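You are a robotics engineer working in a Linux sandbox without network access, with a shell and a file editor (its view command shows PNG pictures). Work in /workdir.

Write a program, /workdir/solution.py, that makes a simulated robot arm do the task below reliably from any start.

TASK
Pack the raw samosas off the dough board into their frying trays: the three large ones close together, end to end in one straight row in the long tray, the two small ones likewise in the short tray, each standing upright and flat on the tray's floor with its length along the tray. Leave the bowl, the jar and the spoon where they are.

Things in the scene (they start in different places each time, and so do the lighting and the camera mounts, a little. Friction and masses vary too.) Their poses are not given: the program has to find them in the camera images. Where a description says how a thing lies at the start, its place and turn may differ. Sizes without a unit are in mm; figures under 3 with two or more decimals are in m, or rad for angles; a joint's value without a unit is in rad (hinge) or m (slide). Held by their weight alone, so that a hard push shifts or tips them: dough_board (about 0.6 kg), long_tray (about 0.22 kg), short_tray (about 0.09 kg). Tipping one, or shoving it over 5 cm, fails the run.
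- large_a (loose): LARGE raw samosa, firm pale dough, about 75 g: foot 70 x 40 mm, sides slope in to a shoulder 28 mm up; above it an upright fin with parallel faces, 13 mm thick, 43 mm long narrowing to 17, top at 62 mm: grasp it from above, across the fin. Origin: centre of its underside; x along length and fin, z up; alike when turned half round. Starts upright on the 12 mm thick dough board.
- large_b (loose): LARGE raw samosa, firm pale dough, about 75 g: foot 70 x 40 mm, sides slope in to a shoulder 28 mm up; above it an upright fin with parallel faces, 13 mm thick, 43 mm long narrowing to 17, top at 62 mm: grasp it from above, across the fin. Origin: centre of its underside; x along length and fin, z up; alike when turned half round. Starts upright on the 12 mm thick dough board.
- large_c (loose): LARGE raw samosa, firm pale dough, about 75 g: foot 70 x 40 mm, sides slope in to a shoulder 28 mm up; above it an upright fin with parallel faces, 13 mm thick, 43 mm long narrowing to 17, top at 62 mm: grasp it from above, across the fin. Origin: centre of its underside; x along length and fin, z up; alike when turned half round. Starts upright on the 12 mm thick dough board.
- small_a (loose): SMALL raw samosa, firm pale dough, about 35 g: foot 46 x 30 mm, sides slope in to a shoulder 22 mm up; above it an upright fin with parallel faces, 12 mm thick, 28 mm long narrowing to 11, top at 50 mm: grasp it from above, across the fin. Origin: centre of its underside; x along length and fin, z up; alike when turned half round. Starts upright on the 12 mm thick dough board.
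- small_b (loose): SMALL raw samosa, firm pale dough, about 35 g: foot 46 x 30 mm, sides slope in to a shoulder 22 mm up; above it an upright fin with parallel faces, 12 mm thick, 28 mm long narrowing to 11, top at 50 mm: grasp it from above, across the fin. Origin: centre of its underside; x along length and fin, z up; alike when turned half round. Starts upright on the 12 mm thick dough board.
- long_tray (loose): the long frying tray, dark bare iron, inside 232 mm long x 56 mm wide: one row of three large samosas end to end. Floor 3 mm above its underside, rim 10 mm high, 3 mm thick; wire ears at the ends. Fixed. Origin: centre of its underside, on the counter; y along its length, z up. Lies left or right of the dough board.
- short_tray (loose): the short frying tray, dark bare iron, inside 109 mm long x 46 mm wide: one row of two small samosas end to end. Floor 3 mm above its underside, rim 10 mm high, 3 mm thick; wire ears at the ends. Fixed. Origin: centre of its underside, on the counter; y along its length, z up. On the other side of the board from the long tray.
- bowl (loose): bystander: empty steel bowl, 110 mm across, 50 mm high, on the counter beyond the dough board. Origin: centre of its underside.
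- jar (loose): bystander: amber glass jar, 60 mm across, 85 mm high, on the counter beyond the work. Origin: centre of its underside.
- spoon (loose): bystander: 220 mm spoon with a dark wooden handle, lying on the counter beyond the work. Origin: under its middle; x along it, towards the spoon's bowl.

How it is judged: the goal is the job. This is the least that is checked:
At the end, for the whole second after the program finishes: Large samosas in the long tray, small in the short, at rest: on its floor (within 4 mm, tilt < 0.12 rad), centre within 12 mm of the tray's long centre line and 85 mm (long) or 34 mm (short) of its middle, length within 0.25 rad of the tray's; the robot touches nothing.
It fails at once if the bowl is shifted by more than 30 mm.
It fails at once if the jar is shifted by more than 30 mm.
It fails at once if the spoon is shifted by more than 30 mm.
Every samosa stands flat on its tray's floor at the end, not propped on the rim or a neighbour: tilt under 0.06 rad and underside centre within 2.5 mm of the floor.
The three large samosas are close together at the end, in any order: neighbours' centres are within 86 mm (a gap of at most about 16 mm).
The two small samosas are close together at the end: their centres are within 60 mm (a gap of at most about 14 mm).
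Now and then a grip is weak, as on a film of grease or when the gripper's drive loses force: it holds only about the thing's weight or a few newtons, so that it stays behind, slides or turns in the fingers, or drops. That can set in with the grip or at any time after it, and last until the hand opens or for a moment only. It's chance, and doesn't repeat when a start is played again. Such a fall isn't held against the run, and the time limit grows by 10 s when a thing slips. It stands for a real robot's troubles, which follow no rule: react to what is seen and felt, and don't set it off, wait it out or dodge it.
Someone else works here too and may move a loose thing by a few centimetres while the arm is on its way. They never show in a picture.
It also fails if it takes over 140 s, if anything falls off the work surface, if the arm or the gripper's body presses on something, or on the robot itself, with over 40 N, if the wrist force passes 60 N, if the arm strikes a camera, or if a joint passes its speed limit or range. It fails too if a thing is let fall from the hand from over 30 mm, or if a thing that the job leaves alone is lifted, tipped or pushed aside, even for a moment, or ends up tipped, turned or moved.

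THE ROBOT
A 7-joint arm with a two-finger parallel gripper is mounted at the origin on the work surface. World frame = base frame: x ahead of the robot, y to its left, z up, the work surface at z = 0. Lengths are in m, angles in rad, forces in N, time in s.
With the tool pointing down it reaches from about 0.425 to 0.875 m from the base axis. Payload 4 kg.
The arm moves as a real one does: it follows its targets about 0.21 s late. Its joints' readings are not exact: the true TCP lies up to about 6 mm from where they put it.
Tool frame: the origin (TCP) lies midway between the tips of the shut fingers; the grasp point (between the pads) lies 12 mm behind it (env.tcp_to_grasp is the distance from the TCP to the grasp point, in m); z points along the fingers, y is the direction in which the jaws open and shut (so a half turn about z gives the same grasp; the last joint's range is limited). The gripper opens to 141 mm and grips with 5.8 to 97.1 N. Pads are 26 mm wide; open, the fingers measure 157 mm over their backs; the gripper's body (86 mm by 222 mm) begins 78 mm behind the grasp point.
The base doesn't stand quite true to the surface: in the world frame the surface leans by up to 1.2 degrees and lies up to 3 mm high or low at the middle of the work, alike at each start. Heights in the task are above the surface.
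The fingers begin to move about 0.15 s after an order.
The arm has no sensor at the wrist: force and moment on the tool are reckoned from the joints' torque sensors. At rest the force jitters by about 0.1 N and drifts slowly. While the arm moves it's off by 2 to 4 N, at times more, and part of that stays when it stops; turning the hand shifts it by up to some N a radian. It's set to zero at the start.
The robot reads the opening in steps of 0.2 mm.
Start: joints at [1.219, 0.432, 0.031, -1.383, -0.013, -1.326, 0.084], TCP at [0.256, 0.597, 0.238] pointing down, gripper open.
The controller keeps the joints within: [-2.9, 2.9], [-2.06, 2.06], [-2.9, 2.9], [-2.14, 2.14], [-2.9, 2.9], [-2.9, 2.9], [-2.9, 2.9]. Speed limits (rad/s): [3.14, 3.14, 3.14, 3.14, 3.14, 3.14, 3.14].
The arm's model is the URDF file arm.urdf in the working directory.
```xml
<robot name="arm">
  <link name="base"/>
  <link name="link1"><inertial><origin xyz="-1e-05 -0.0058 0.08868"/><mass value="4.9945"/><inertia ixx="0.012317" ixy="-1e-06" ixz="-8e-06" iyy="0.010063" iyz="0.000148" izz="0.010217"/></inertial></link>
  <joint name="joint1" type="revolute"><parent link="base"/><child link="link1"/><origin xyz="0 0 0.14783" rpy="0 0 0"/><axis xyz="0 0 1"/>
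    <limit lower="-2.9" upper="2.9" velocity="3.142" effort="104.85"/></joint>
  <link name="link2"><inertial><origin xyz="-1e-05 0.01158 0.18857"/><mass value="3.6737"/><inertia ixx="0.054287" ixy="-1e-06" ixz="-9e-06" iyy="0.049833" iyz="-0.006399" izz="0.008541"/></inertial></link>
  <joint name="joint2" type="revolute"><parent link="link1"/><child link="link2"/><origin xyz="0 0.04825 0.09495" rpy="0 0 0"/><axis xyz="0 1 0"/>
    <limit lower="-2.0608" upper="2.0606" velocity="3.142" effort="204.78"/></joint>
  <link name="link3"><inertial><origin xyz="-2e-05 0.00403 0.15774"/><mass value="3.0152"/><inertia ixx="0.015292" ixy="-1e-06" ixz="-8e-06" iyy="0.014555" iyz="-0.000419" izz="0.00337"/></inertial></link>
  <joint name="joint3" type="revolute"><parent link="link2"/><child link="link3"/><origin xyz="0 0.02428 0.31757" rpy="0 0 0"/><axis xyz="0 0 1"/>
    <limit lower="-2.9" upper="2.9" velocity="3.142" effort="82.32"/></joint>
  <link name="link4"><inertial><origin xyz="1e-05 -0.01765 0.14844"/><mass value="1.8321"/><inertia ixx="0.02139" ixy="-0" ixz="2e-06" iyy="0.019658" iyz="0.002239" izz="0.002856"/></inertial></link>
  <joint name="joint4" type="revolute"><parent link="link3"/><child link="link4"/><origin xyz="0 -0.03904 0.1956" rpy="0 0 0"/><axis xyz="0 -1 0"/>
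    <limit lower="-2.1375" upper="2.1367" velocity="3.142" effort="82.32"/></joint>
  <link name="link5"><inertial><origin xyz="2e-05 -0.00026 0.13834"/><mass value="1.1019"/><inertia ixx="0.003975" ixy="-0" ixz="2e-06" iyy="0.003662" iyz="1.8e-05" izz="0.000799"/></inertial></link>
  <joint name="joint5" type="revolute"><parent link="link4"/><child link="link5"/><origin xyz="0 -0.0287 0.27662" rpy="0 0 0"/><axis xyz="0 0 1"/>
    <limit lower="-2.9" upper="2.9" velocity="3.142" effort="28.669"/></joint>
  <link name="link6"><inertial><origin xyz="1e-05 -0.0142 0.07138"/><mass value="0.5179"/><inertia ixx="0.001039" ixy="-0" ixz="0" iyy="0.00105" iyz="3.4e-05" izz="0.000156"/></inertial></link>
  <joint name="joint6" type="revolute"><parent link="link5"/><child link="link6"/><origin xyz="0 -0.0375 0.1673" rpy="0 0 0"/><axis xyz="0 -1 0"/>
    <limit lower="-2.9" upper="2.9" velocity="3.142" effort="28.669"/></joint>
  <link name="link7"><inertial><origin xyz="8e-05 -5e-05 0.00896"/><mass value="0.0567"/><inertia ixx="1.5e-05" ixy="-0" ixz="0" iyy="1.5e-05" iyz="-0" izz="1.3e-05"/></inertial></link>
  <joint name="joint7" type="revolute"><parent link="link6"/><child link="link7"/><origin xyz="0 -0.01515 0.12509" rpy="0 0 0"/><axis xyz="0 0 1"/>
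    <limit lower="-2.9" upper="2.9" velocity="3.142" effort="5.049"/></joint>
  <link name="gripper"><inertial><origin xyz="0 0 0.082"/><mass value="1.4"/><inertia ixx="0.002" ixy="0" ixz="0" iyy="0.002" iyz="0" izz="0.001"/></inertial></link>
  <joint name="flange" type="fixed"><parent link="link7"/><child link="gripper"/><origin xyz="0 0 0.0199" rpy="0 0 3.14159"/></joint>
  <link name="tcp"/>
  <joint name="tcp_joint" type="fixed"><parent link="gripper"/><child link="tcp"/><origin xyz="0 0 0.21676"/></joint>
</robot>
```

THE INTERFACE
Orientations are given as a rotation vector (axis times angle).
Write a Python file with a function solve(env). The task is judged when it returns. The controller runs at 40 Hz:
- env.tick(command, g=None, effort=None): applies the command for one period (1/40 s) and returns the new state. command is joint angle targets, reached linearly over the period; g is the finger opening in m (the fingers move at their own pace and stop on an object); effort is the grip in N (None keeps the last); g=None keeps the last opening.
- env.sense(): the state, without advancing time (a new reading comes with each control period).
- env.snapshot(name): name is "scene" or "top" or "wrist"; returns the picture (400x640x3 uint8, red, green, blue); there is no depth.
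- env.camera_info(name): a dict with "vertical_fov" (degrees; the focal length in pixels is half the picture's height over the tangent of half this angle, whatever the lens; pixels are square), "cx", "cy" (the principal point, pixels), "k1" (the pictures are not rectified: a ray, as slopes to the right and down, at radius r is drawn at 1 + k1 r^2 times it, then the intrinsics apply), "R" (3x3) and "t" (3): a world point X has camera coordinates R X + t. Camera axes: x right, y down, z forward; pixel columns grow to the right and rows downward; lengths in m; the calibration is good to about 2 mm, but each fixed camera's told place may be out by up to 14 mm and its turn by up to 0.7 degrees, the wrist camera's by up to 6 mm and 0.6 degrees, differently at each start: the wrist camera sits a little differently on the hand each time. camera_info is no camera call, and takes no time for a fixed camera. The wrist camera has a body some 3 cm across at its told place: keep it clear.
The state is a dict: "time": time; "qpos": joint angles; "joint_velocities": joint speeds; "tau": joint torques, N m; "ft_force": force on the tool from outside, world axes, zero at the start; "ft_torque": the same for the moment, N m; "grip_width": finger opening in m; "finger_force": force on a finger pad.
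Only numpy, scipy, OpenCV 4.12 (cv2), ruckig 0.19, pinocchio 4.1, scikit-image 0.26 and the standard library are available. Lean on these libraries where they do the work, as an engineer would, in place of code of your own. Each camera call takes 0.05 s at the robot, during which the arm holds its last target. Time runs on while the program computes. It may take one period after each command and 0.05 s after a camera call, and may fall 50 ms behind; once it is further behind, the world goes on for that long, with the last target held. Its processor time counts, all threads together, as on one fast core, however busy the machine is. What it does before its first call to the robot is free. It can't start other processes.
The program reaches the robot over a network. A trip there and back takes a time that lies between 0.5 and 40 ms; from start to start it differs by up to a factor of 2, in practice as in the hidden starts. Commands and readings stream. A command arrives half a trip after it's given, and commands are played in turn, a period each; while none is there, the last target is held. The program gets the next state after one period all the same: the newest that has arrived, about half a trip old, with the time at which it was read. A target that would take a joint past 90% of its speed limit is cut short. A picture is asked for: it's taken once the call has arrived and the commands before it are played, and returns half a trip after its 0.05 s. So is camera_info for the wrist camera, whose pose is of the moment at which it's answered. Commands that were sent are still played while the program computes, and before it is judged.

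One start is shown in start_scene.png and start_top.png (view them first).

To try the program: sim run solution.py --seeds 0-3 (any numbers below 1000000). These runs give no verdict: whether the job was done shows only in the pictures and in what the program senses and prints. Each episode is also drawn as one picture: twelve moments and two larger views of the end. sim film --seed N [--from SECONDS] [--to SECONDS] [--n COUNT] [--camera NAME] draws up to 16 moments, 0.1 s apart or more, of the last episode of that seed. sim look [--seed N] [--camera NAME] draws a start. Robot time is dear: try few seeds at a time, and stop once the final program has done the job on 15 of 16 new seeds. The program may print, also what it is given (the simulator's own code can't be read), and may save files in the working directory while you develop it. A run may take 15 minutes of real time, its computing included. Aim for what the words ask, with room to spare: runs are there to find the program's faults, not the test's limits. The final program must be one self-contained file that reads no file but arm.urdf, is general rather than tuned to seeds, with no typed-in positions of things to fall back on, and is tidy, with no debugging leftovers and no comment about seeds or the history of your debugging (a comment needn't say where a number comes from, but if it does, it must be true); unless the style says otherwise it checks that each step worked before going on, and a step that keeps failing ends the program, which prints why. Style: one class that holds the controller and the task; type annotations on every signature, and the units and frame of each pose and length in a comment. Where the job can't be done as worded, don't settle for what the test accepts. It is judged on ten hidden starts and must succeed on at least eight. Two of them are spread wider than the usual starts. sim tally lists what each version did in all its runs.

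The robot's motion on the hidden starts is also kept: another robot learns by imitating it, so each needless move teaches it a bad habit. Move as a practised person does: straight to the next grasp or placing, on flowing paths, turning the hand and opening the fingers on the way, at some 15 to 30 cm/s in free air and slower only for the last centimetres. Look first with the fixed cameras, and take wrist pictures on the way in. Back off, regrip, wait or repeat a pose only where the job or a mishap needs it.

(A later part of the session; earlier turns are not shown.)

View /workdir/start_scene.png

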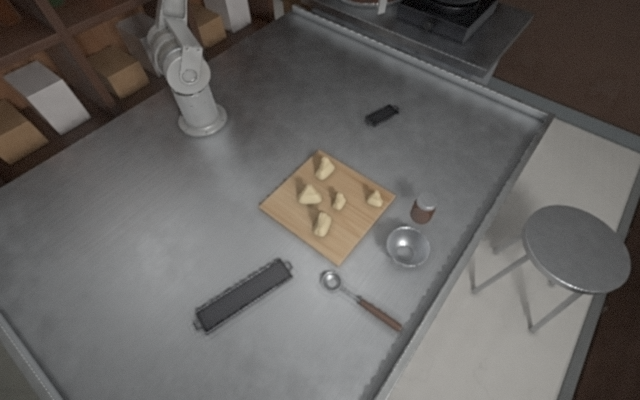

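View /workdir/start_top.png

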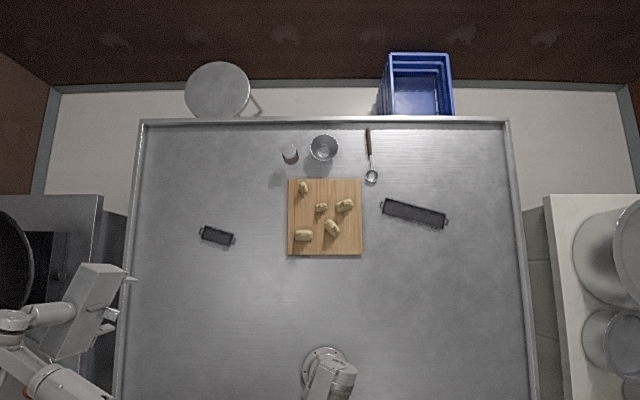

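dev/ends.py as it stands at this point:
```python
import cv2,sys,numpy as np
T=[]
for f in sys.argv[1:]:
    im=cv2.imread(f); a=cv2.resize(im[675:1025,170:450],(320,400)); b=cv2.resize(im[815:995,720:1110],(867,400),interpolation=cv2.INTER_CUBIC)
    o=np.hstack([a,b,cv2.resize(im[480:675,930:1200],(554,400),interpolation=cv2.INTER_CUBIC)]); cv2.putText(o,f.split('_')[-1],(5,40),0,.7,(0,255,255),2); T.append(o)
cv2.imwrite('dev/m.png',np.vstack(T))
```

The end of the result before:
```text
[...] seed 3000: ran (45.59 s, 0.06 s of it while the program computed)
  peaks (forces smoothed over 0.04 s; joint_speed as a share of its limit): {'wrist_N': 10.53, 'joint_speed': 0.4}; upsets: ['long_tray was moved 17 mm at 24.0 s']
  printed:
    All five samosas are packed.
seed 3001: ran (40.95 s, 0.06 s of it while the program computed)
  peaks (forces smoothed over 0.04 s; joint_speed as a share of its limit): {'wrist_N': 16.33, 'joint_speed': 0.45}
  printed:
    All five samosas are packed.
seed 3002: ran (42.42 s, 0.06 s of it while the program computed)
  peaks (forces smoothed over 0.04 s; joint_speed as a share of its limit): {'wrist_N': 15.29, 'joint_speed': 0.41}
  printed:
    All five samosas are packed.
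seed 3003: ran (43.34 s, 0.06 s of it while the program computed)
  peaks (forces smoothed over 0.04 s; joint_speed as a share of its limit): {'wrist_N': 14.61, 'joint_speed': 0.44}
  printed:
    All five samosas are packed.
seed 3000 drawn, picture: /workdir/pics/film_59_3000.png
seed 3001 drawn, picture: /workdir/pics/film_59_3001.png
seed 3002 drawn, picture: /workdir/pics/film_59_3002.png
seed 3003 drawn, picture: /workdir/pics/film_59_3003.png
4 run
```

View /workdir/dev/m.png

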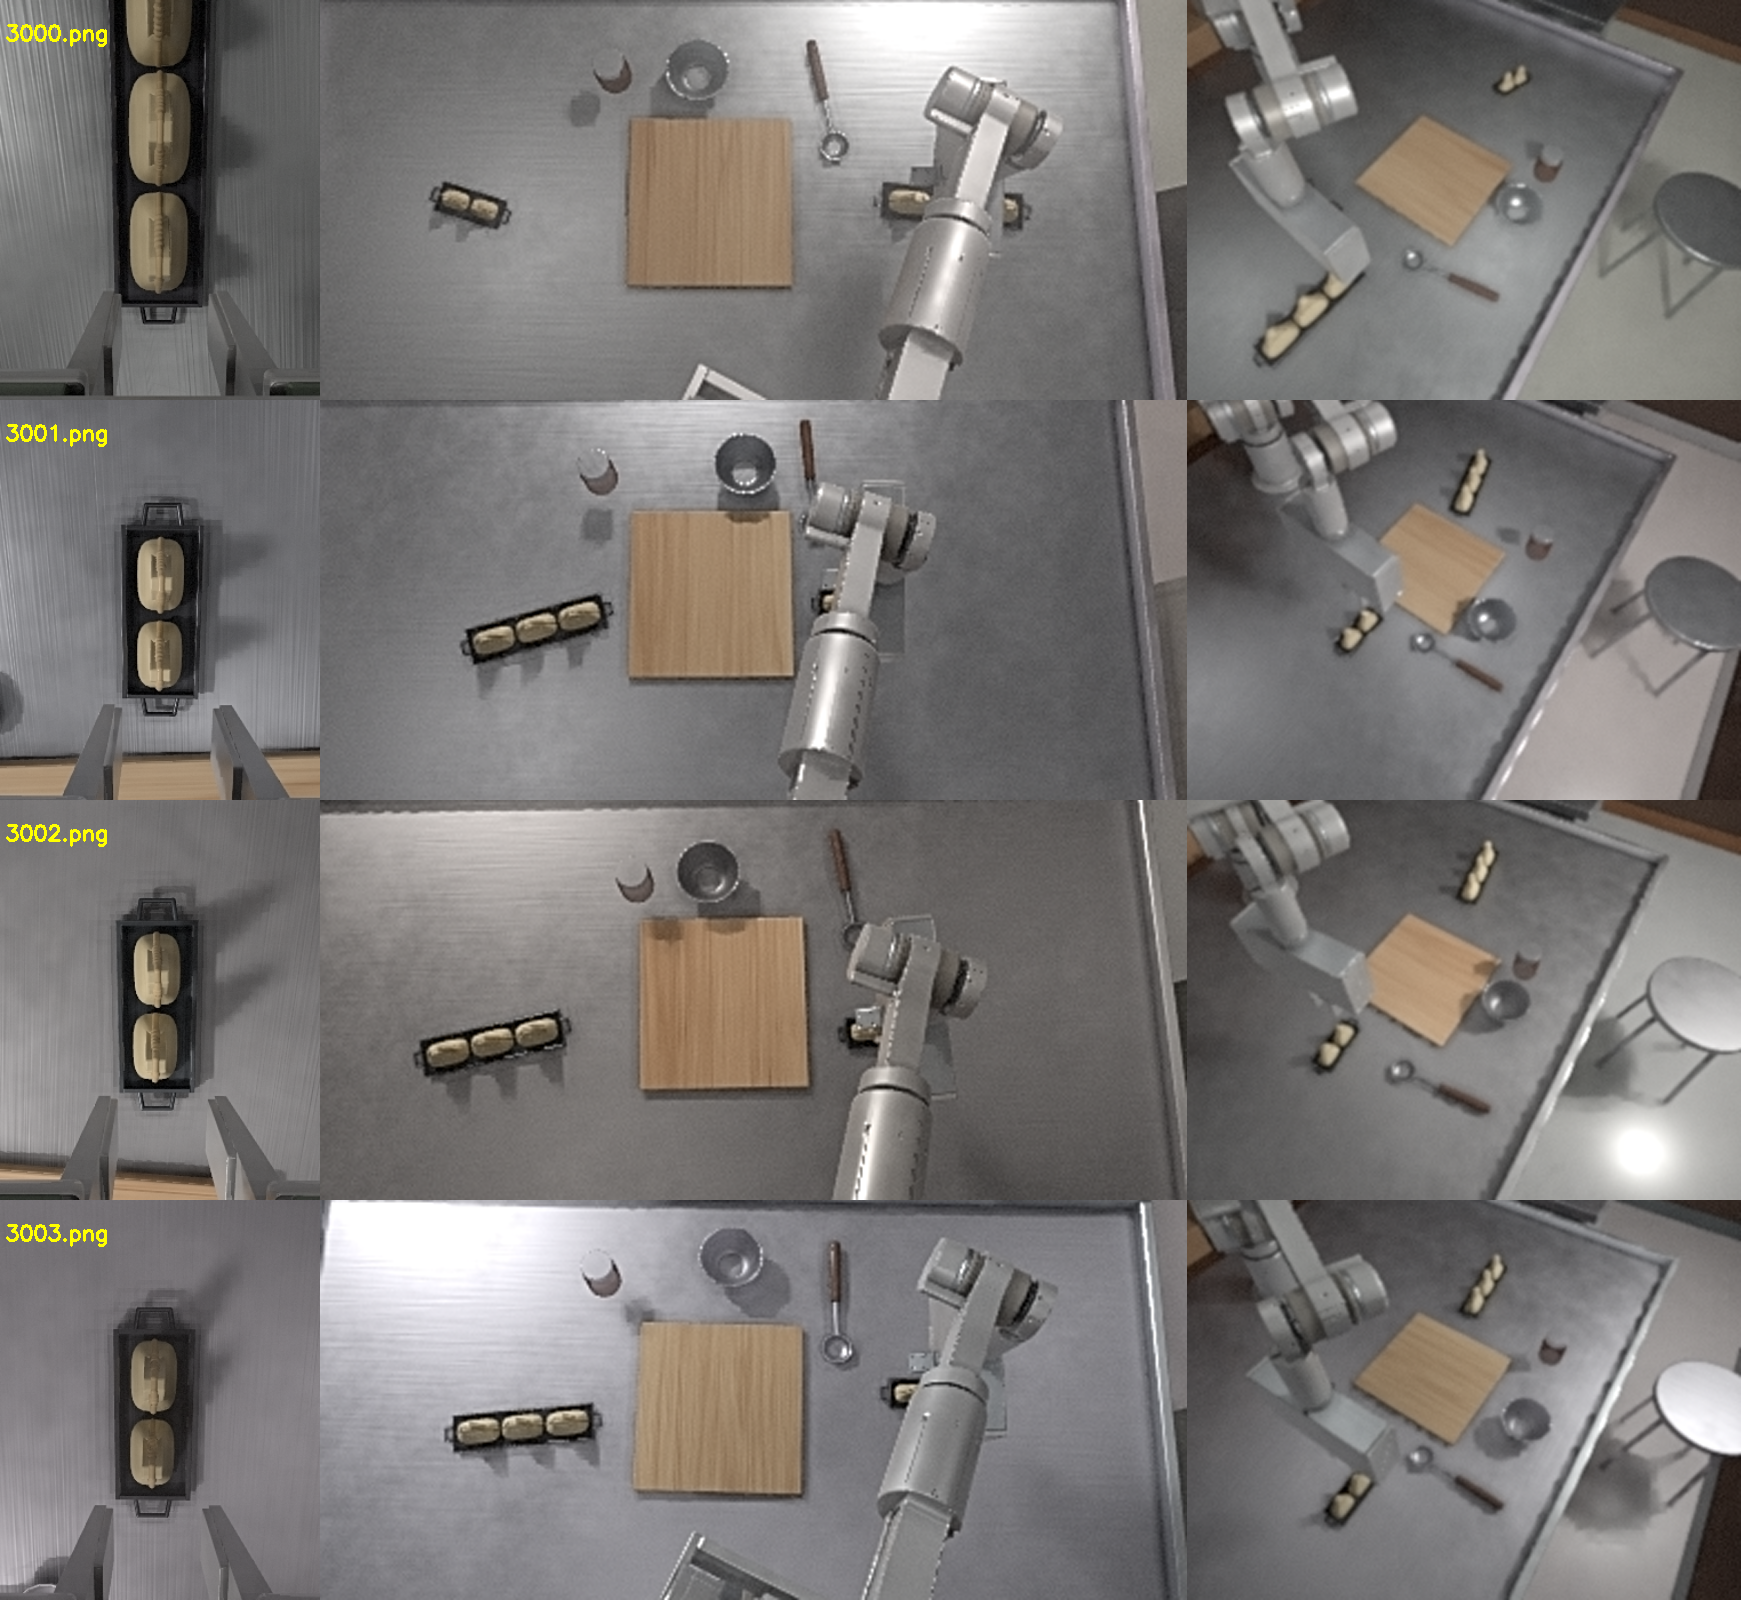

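```bash
cd /workdir && sim run solution.py --seeds 3004-3007 | tee dev/o.txt; python3 dev/ends.py $(grep -o '/workdir/pics/.*png' dev/o.txt)
```

View /workdir/dev/m.png

```text
seed 3004: ran (45.89 s, 0.06 s of it while the program computed)
  peaks (forces smoothed over 0.04 s; joint_speed as a share of its limit): {'wrist_N': 14.3, 'joint_speed': 0.25}
  printed:
    14.0 s: the grip is weak
    All five samosas are packed.
seed 3005: ran (41.16 s, 0.06 s of it while the program computed)
  peaks (forces smoothed over 0.04 s; joint_speed as a share of its limit): {'wrist_N': 12.68, 'joint_speed': 0.45}; upsets: ['long_tray was moved 35 mm at 20.9 s']
  printed:
    All five samosas are packed.
seed 3006: ran (43.98 s, 0.07 s of it while the program computed)
  peaks (forces smoothed over 0.04 s; joint_speed as a share of its limit): {'wrist_N': 13.66, 'joint_speed': 0.38}; upsets: ['long_tray was moved 27 mm at 22.9 s']
  printed:
    20.4 s: the grip is weak
    All five samosas are packed.
seed 3007: ran (41.51 s, 0.05 s of it while the program computed)
  peaks (forces smoothed over 0.04 s; joint_speed as a share of its limit): {'wrist_N': 13.26, 'joint_speed': 0.37}; upsets: ['long_tray was moved 22 mm at 6.7 s']
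  printed:
    4.5 s: the grip is weak
    All five samosas are packed.
seed 3004 drawn, picture: /workdir/pics/film_63_3004.png
seed 3005 drawn, picture: /workdir/pics/film_63_3005.png
seed 3006 drawn, picture: /workdir/pics/film_63_3006.png
seed 3007 drawn, picture: /workdir/pics/film_63_3007.png
4 run
```

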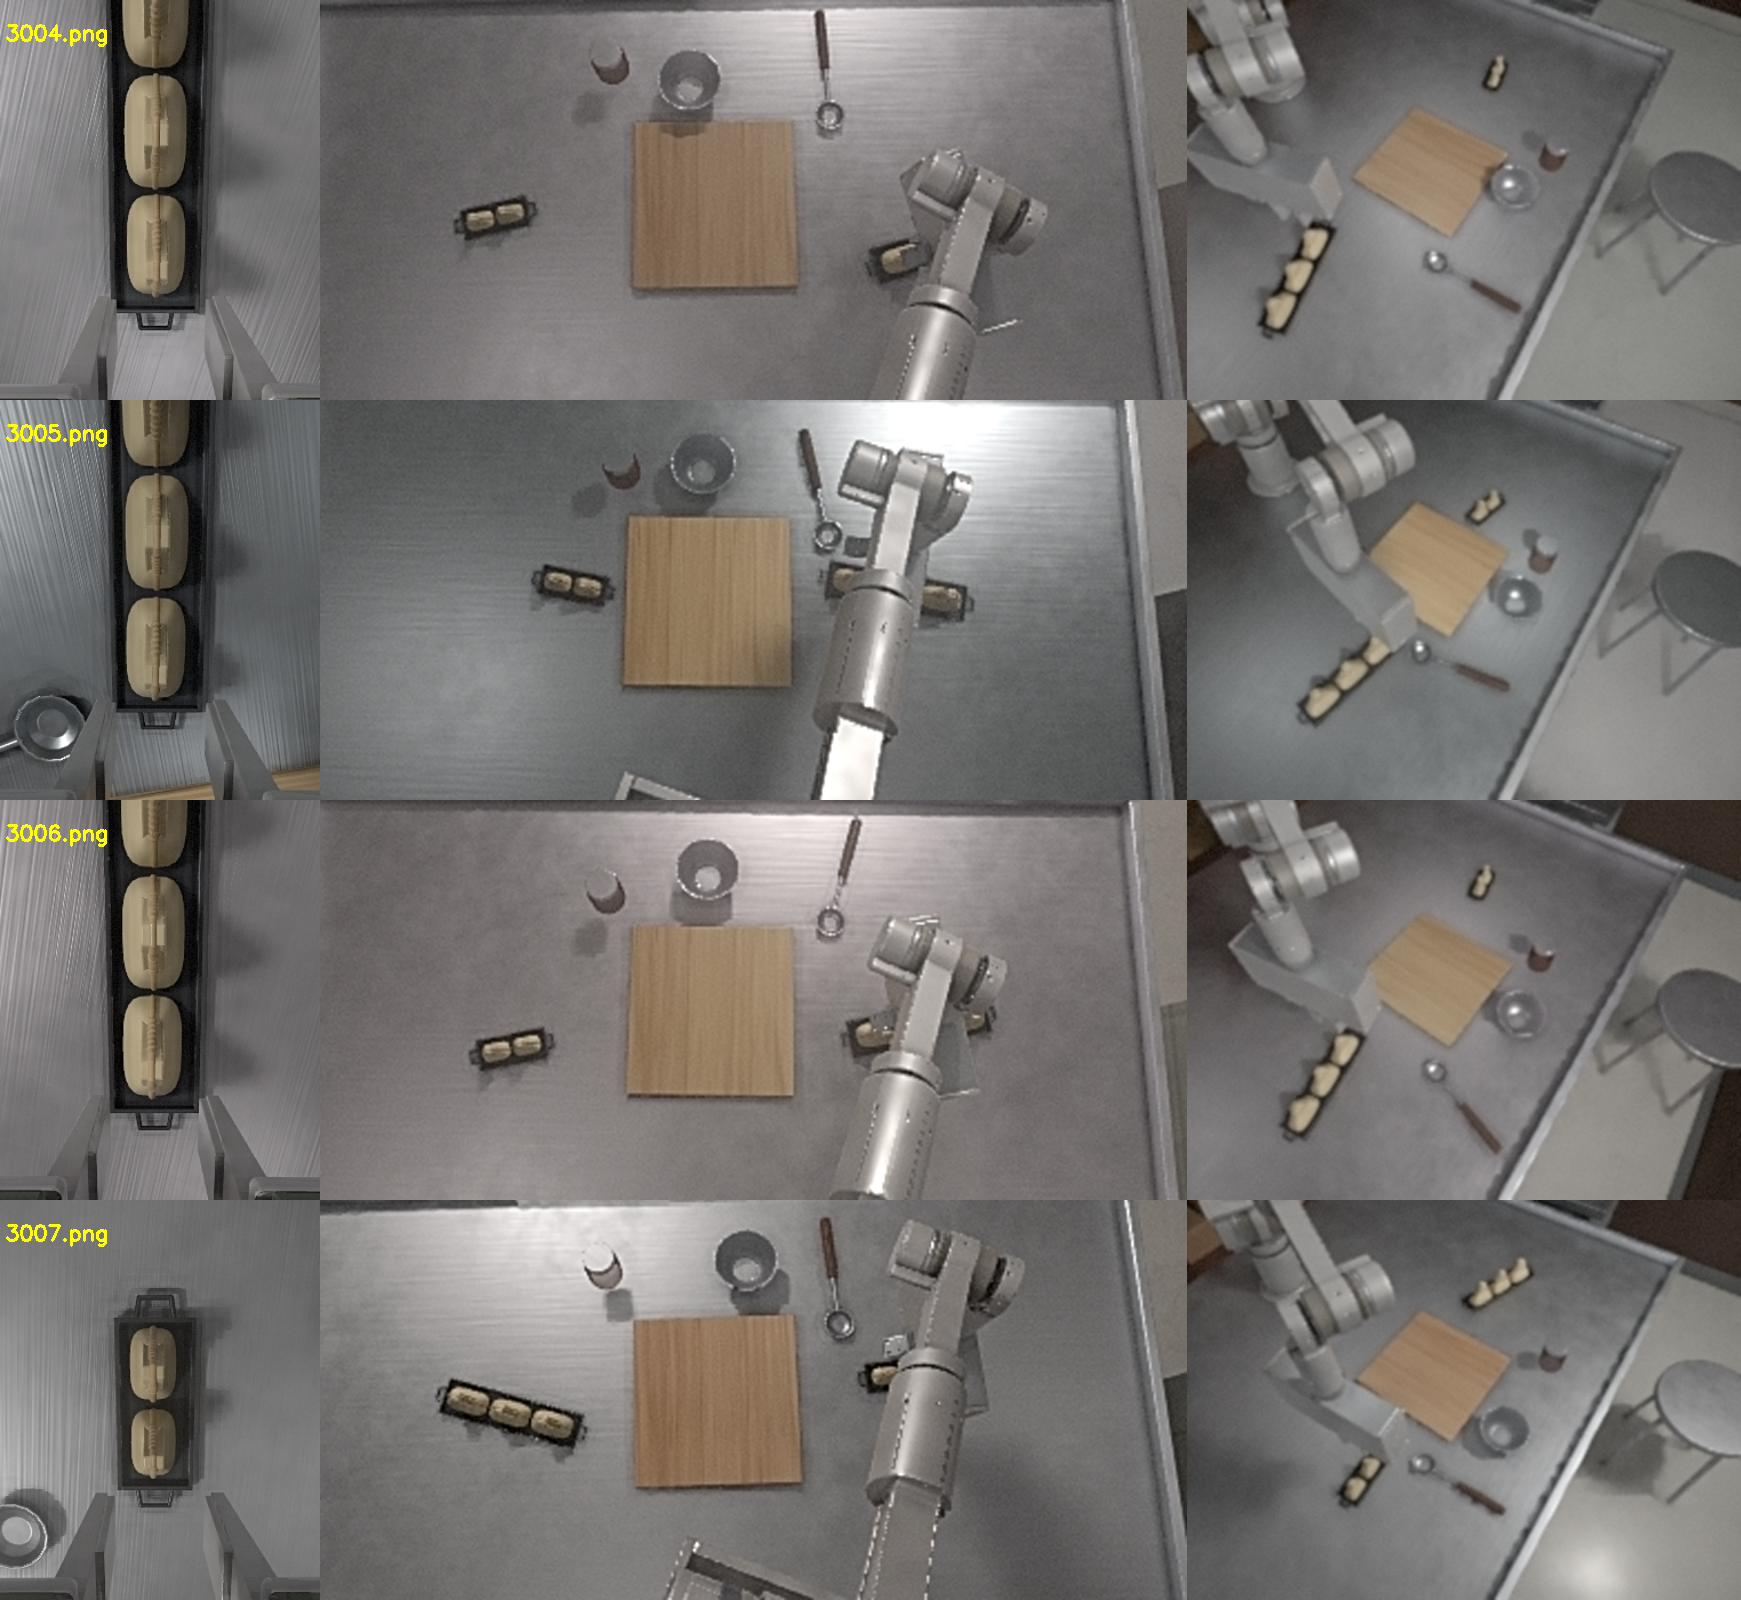

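```bash
cd /workdir && sim run solution.py --seeds 3008-3011 | tee dev/o.txt; python3 dev/ends.py $(grep -o '/workdir/pics/.*png' dev/o.txt)
```

View /workdir/dev/m.png

```text
seed 3008: ran (39.16 s, 0.07 s of it while the program computed)
  peaks (forces smoothed over 0.04 s; joint_speed as a share of its limit): {'wrist_N': 15.93, 'joint_speed': 0.3}; upsets: ['long_tray was moved 26 mm at 19.4 s']
  printed:
    All five samosas are packed.
seed 3009: ran (44.24 s, 0.06 s of it while the program computed)
  peaks (forces smoothed over 0.04 s; joint_speed as a share of its limit): {'wrist_N': 15.17, 'joint_speed': 0.31}; upsets: ['long_tray was moved 21 mm at 22.7 s']
  printed:
    All five samosas are packed.
seed 3010: ran (42.27 s, 0.07 s of it while the program computed)
  peaks (forces smoothed over 0.04 s; joint_speed as a share of its limit): {'wrist_N': 15.65, 'joint_speed': 0.45}; upsets: ['long_tray was moved 18 mm at 1.2 s']
  printed:
    All five samosas are packed.
seed 3011: ran (41.33 s, 0.07 s of it while the program computed)
  peaks (forces smoothed over 0.04 s; joint_speed as a share of its limit): {'wrist_N': 14.48, 'joint_speed': 0.4}; upsets: ['long_tray was moved 27 mm at 20.7 s']
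  printed:
    All five samosas are packed.
seed 3008 drawn, picture: /workdir/pics/film_67_3008.png
seed 3009 drawn, picture: /workdir/pics/film_67_3009.png
seed 3010 drawn, picture: /workdir/pics/film_67_3010.png
seed 3011 drawn, picture: /workdir/pics/film_67_3011.png
4 run
```

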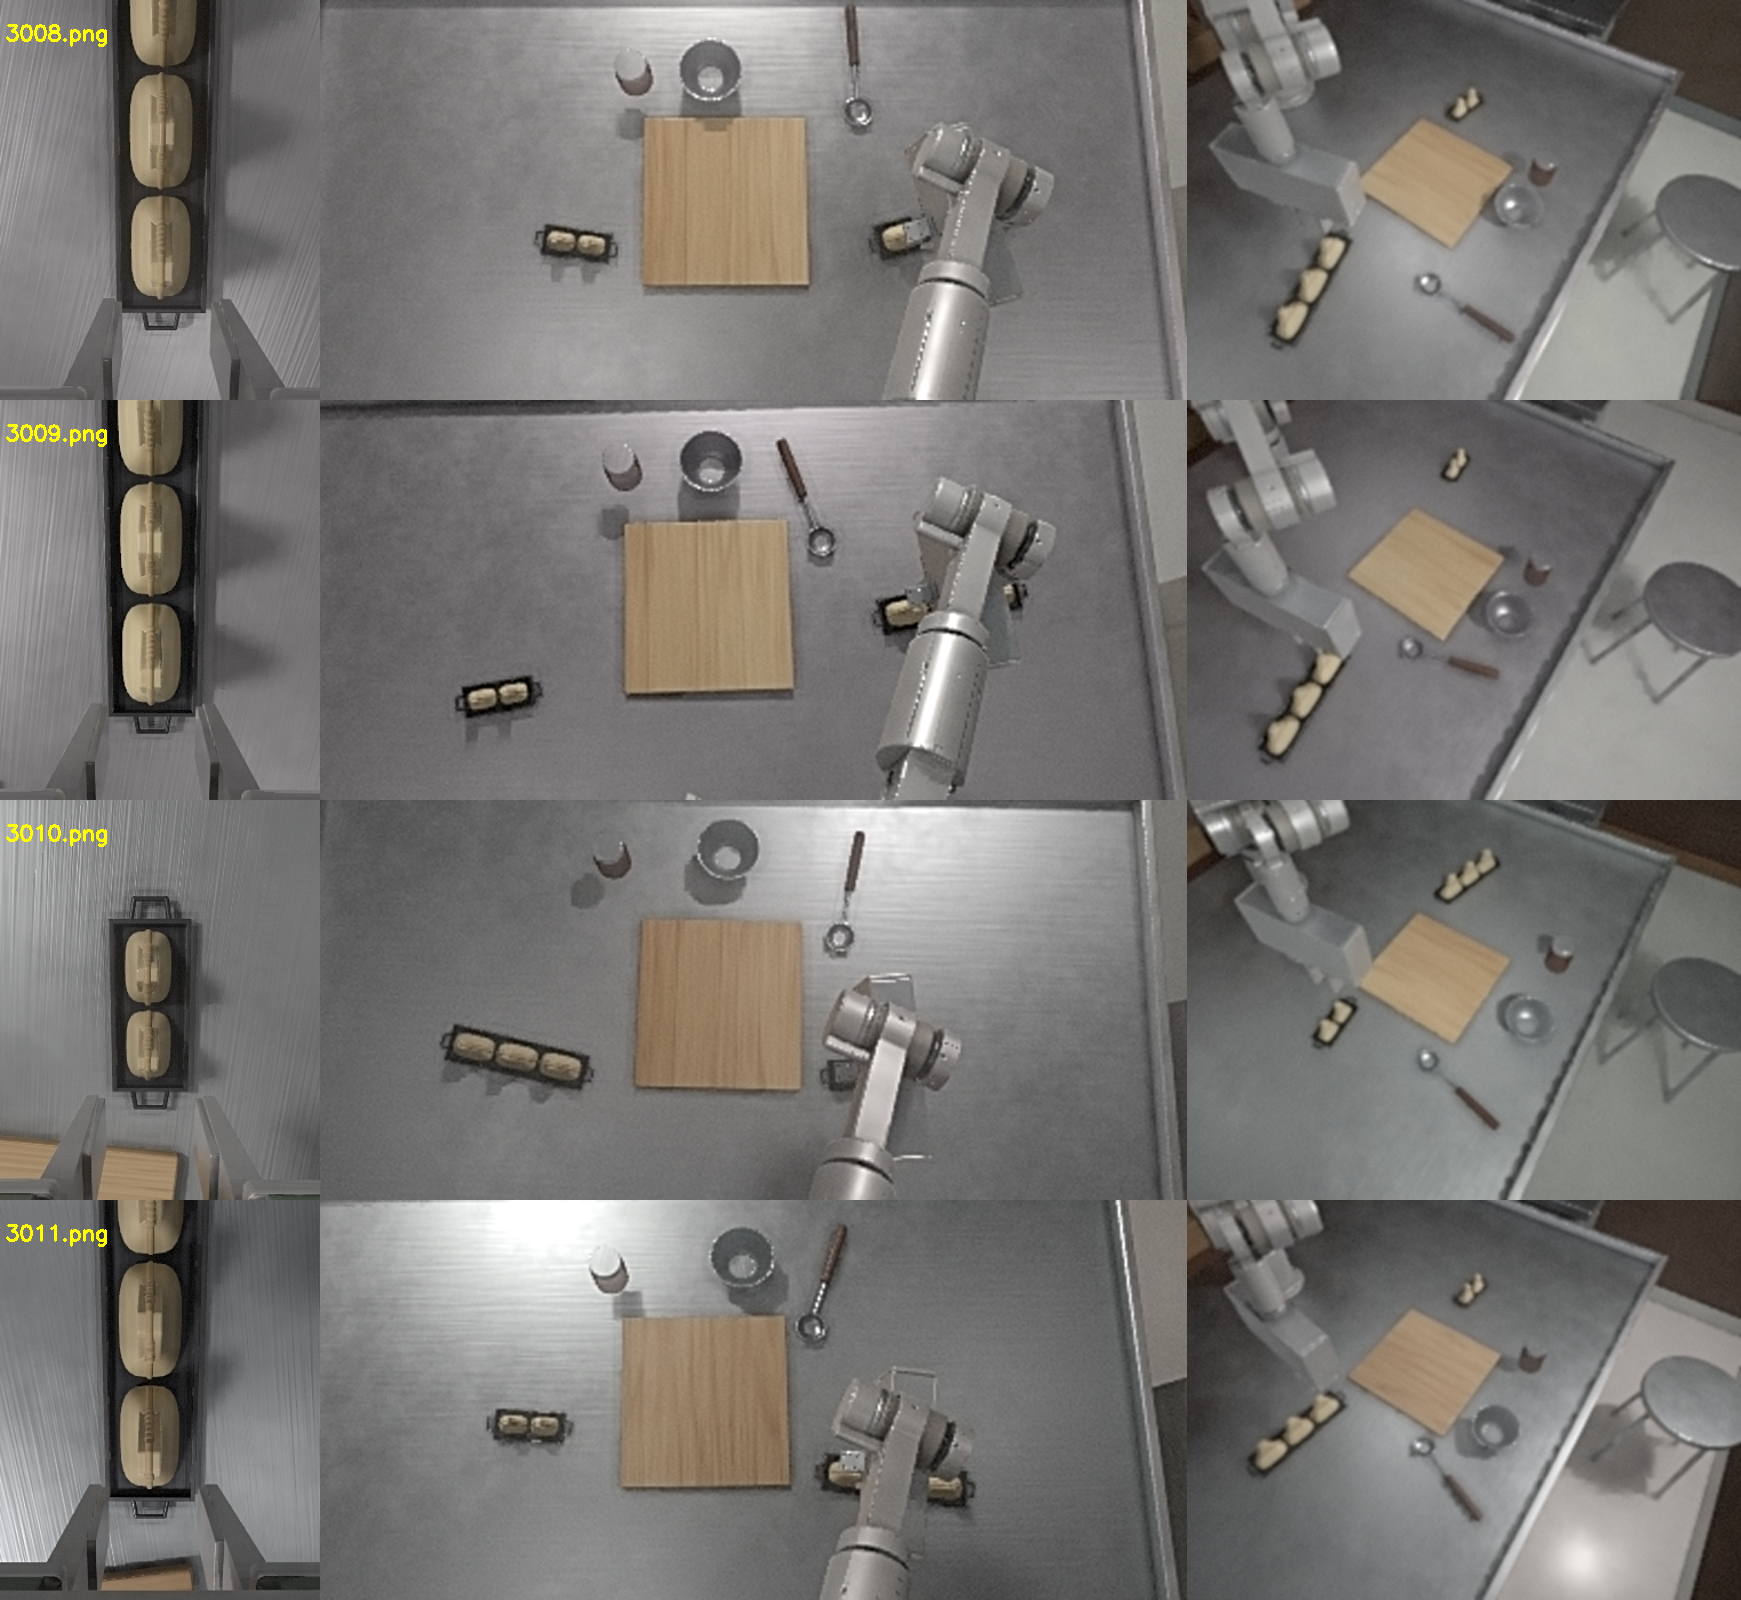

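```bash
cd /workdir && sim run solution.py --seeds 3012-3015 | tee dev/o.txt; python3 dev/ends.py $(grep -o '/workdir/pics/.*png' dev/o.txt)
python3 - <<'E'
import cv2,glob,numpy as np
T=[]
for f in sorted(glob.glob('/workdir/pics/film_*_30[01]?.png'),key=lambda f:f[-8:]):
    im=cv2.imread(f); a,b=im[60:215,90:245],im[510:665,990:1145]
    T.append(cv2.resize(np.hstack([a,b,np.clip(4*cv2.absdiff(a,b).astype(int),0,255).astype(np.uint8)]),None,fx=1.05,fy=1.05))
cv2.imwrite('/workdir/dev/m2.png',np.vstack([np.hstack(T[i:i+4]) for i in range(0,16,4)]))
E
sim tally | tail -30; md5sum solution.py
```

View /workdir/dev/m.png

View /workdir/dev/m2.png

```text
seed 3012: ran (44.14 s, 0.08 s of it while the program computed)
  peaks (forces smoothed over 0.04 s; joint_speed as a share of its limit): {'wrist_N': 12.32, 'joint_speed': 0.36}
  printed:
    All five samosas are packed.
seed 3013: ran (42.98 s, 0.08 s of it while the program computed)
  peaks (forces smoothed over 0.04 s; joint_speed as a share of its limit): {'wrist_N': 12.37, 'joint_speed': 0.41}
  printed:
    All five samosas are packed.
seed 3014: ran (42.86 s, 0.07 s of it while the program computed)
  peaks (forces smoothed over 0.04 s; joint_speed as a share of its limit): {'wrist_N': 15.44, 'joint_speed': 0.41}; upsets: ['long_tray was moved 22 mm at 2.1 s']
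  printed:
    All five samosas are packed.
seed 3015: ran (43.65 s, 0.08 s of it while the program computed)
  peaks (forces smoothed over 0.04 s; joint_speed as a share of its limit): {'wrist_N': 13.07, 'joint_speed': 0.29}; upsets: ['long_tray was moved 17 mm at 22.1 s']
  printed:
    All five samosas are packed.
seed 3012 drawn, picture: /workdir/pics/film_71_3012.png
seed 3013 drawn, picture: /workdir/pics/film_71_3013.png
seed 3014 drawn, picture: /workdir/pics/film_71_3014.png
seed 3015 drawn, picture: /workdir/pics/film_71_3015.png
4 run
versions 1-2: 3 runs
version 3, probe2.py: 4 runs, on seeds 4-7; peak wrist force 2 N, highest fall 0 mm, largest shift of a thing to be left alone 0 mm
version 4, run.py: 22 runs, on seeds 0-10,100-101,103,221,237,1004,2000; peak wrist force 22 N, highest fall 1 mm, largest shift of a thing to be left alone 0 mm
version 5, drop.py: 3 runs, on seeds 1,7,103; peak wrist force 29 N, highest fall 81 mm, largest shift of a thing to be left alone 0 mm
version 6, topple.py: 2 runs, on seeds 0,8; peak wrist force 20 N, highest fall 183 mm, largest shift of a thing to be left alone 37 mm
version 7, slide.py: 1 runs, on seeds 9; peak wrist force 14 N, highest fall 0 mm, largest shift of a thing to be left alone 0 mm
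version 8, slide.py: 1 runs, on seeds 9; peak wrist force 14 N, highest fall 82 mm, largest shift of a thing to be left alone 0 mm
version 9, solution.py: 4 runs, on seeds 100-103; peak wrist force 23 N, highest fall 1 mm, largest shift of a thing to be left alone 0 mm
version 10, solution.py: 8 runs, on seeds 1000-1007; peak wrist force 43 N, highest fall 1 mm, largest shift of a thing to be left alone 0 mm
version 11, weak.py: 1 runs, on seeds 1005; peak wrist force 11 N, highest fall 16 mm, largest shift of a thing to be left alone 0 mm
version 12, weak.py: 2 runs, on seeds 1005; peak wrist force 38 N, highest fall 0 mm, largest shift of a thing to be left alone 0 mm
version 13, solution.py: 4 runs, on seeds 2000-2003; peak wrist force 18 N, highest fall 0 mm, largest shift of a thing to be left alone 0 mm
version 14, solution.py as it stands: 16 runs, on seeds 3000-3015; peak wrist force 16 N, highest fall 1 mm, largest shift of a thing to be left alone 0 mm
ea79e9a22798e7f0fde1adb496c3f430  solution.py
```

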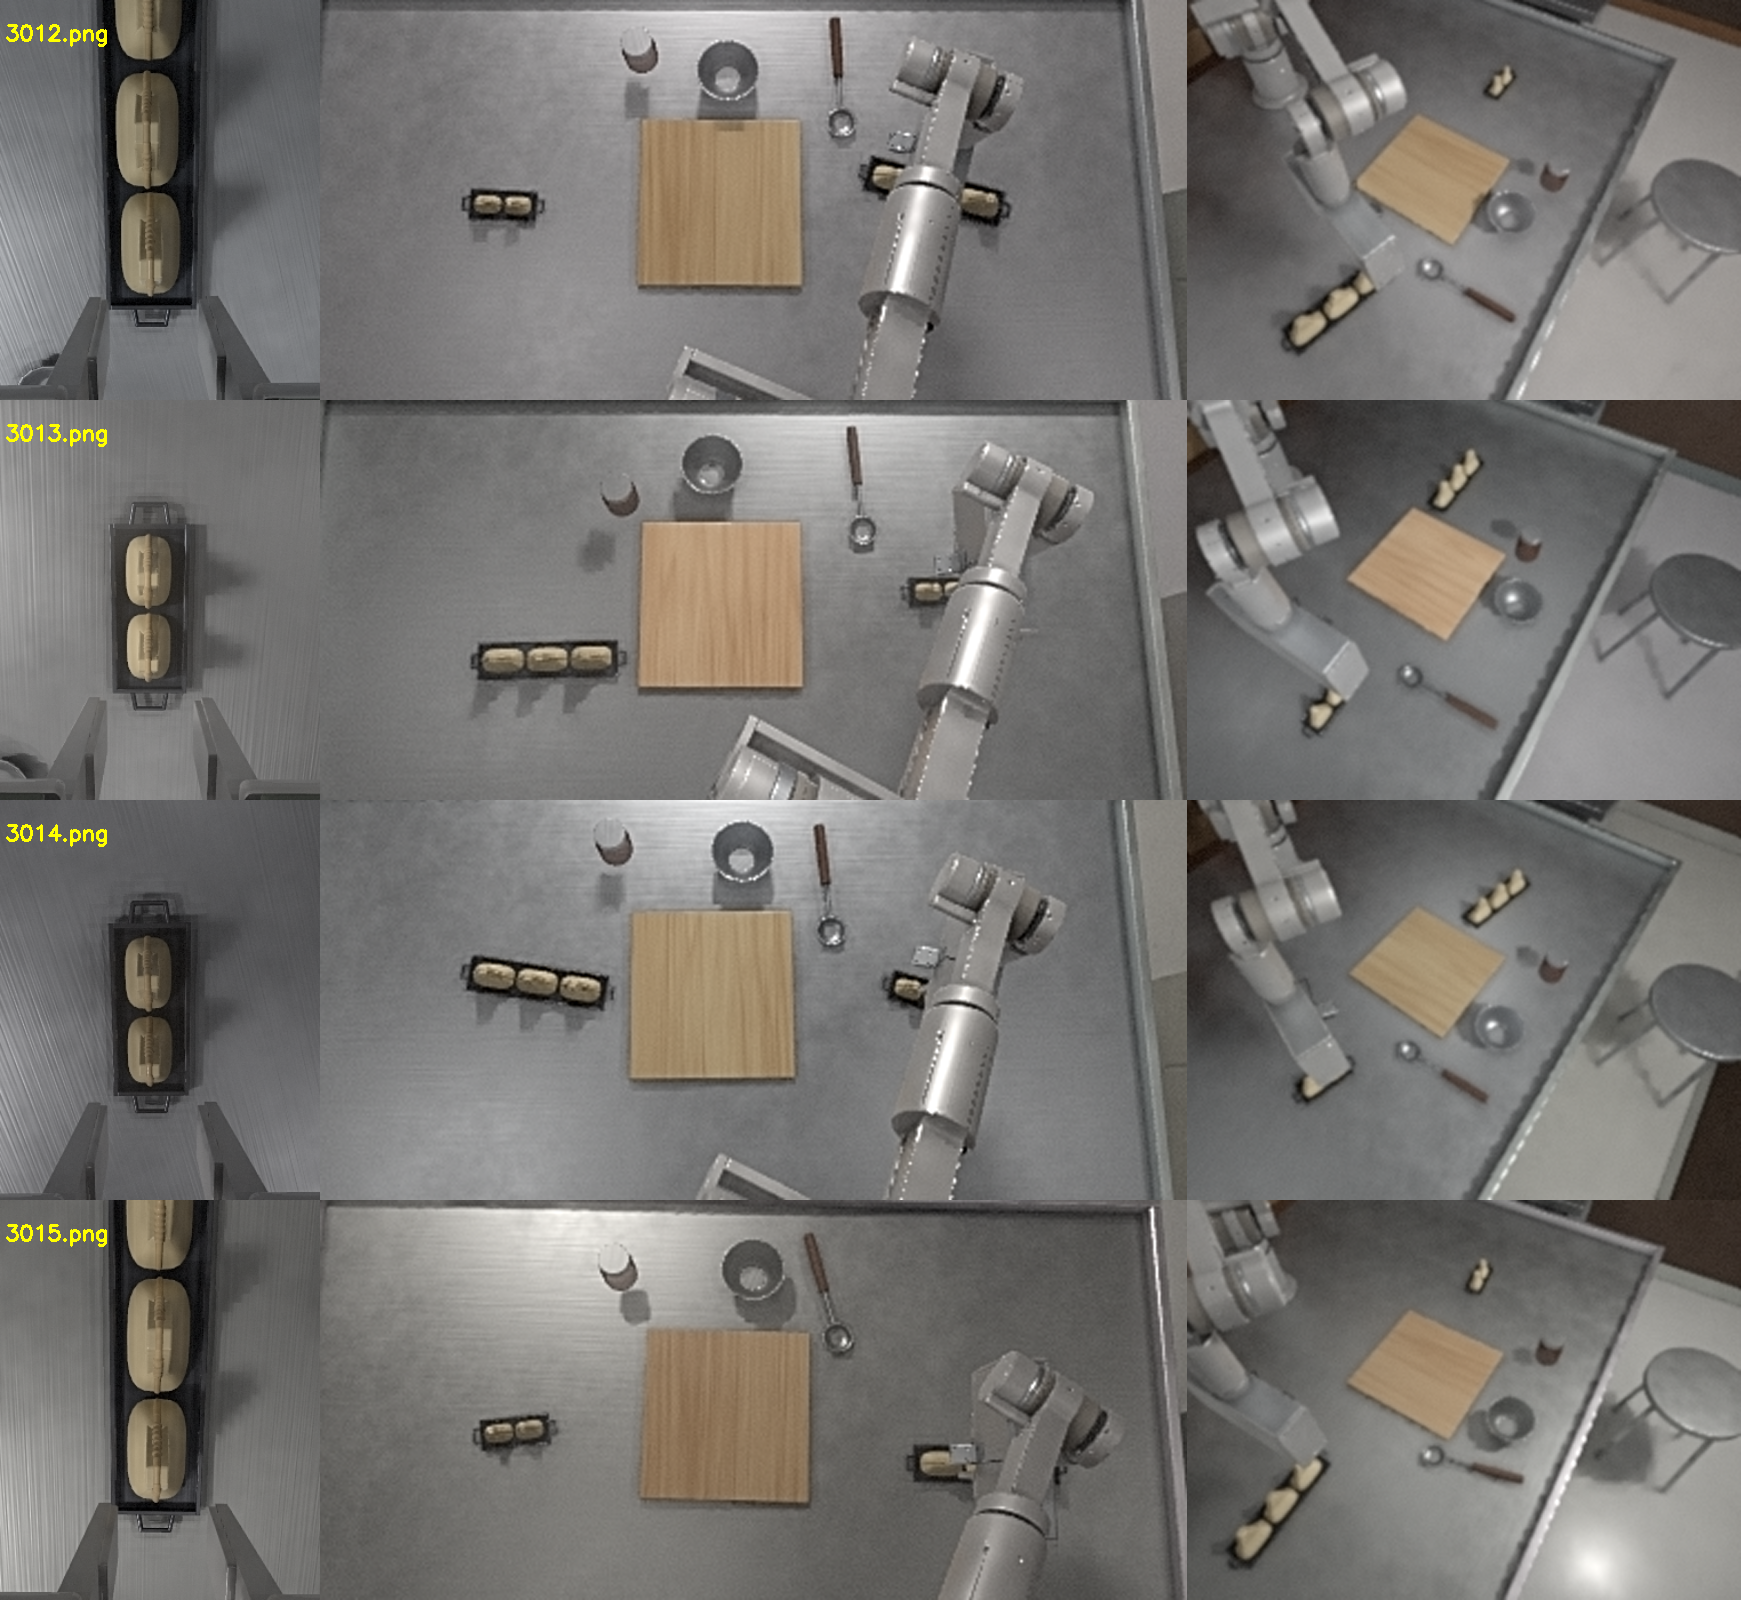

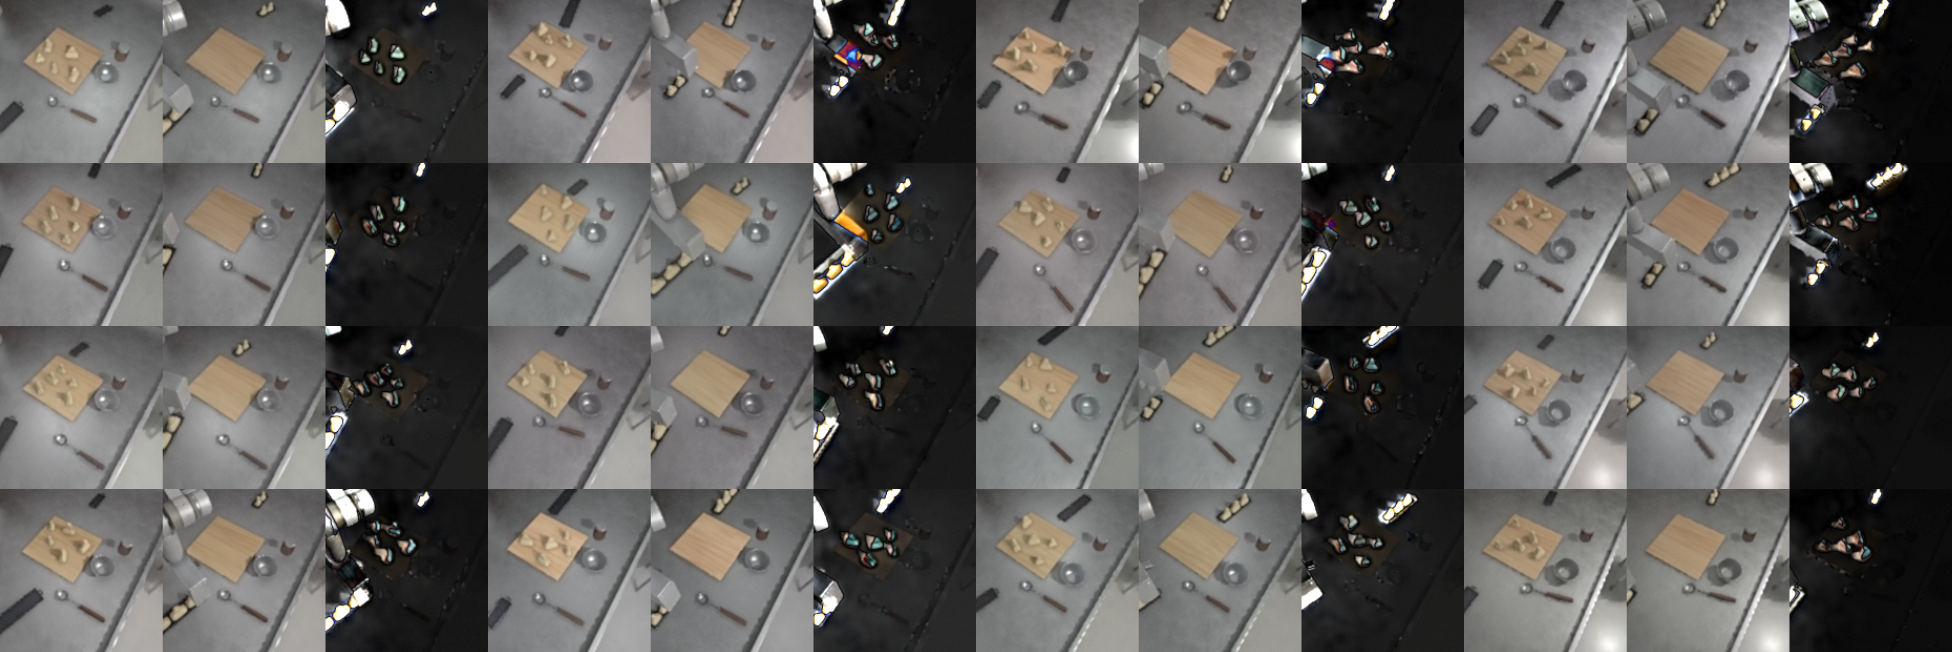

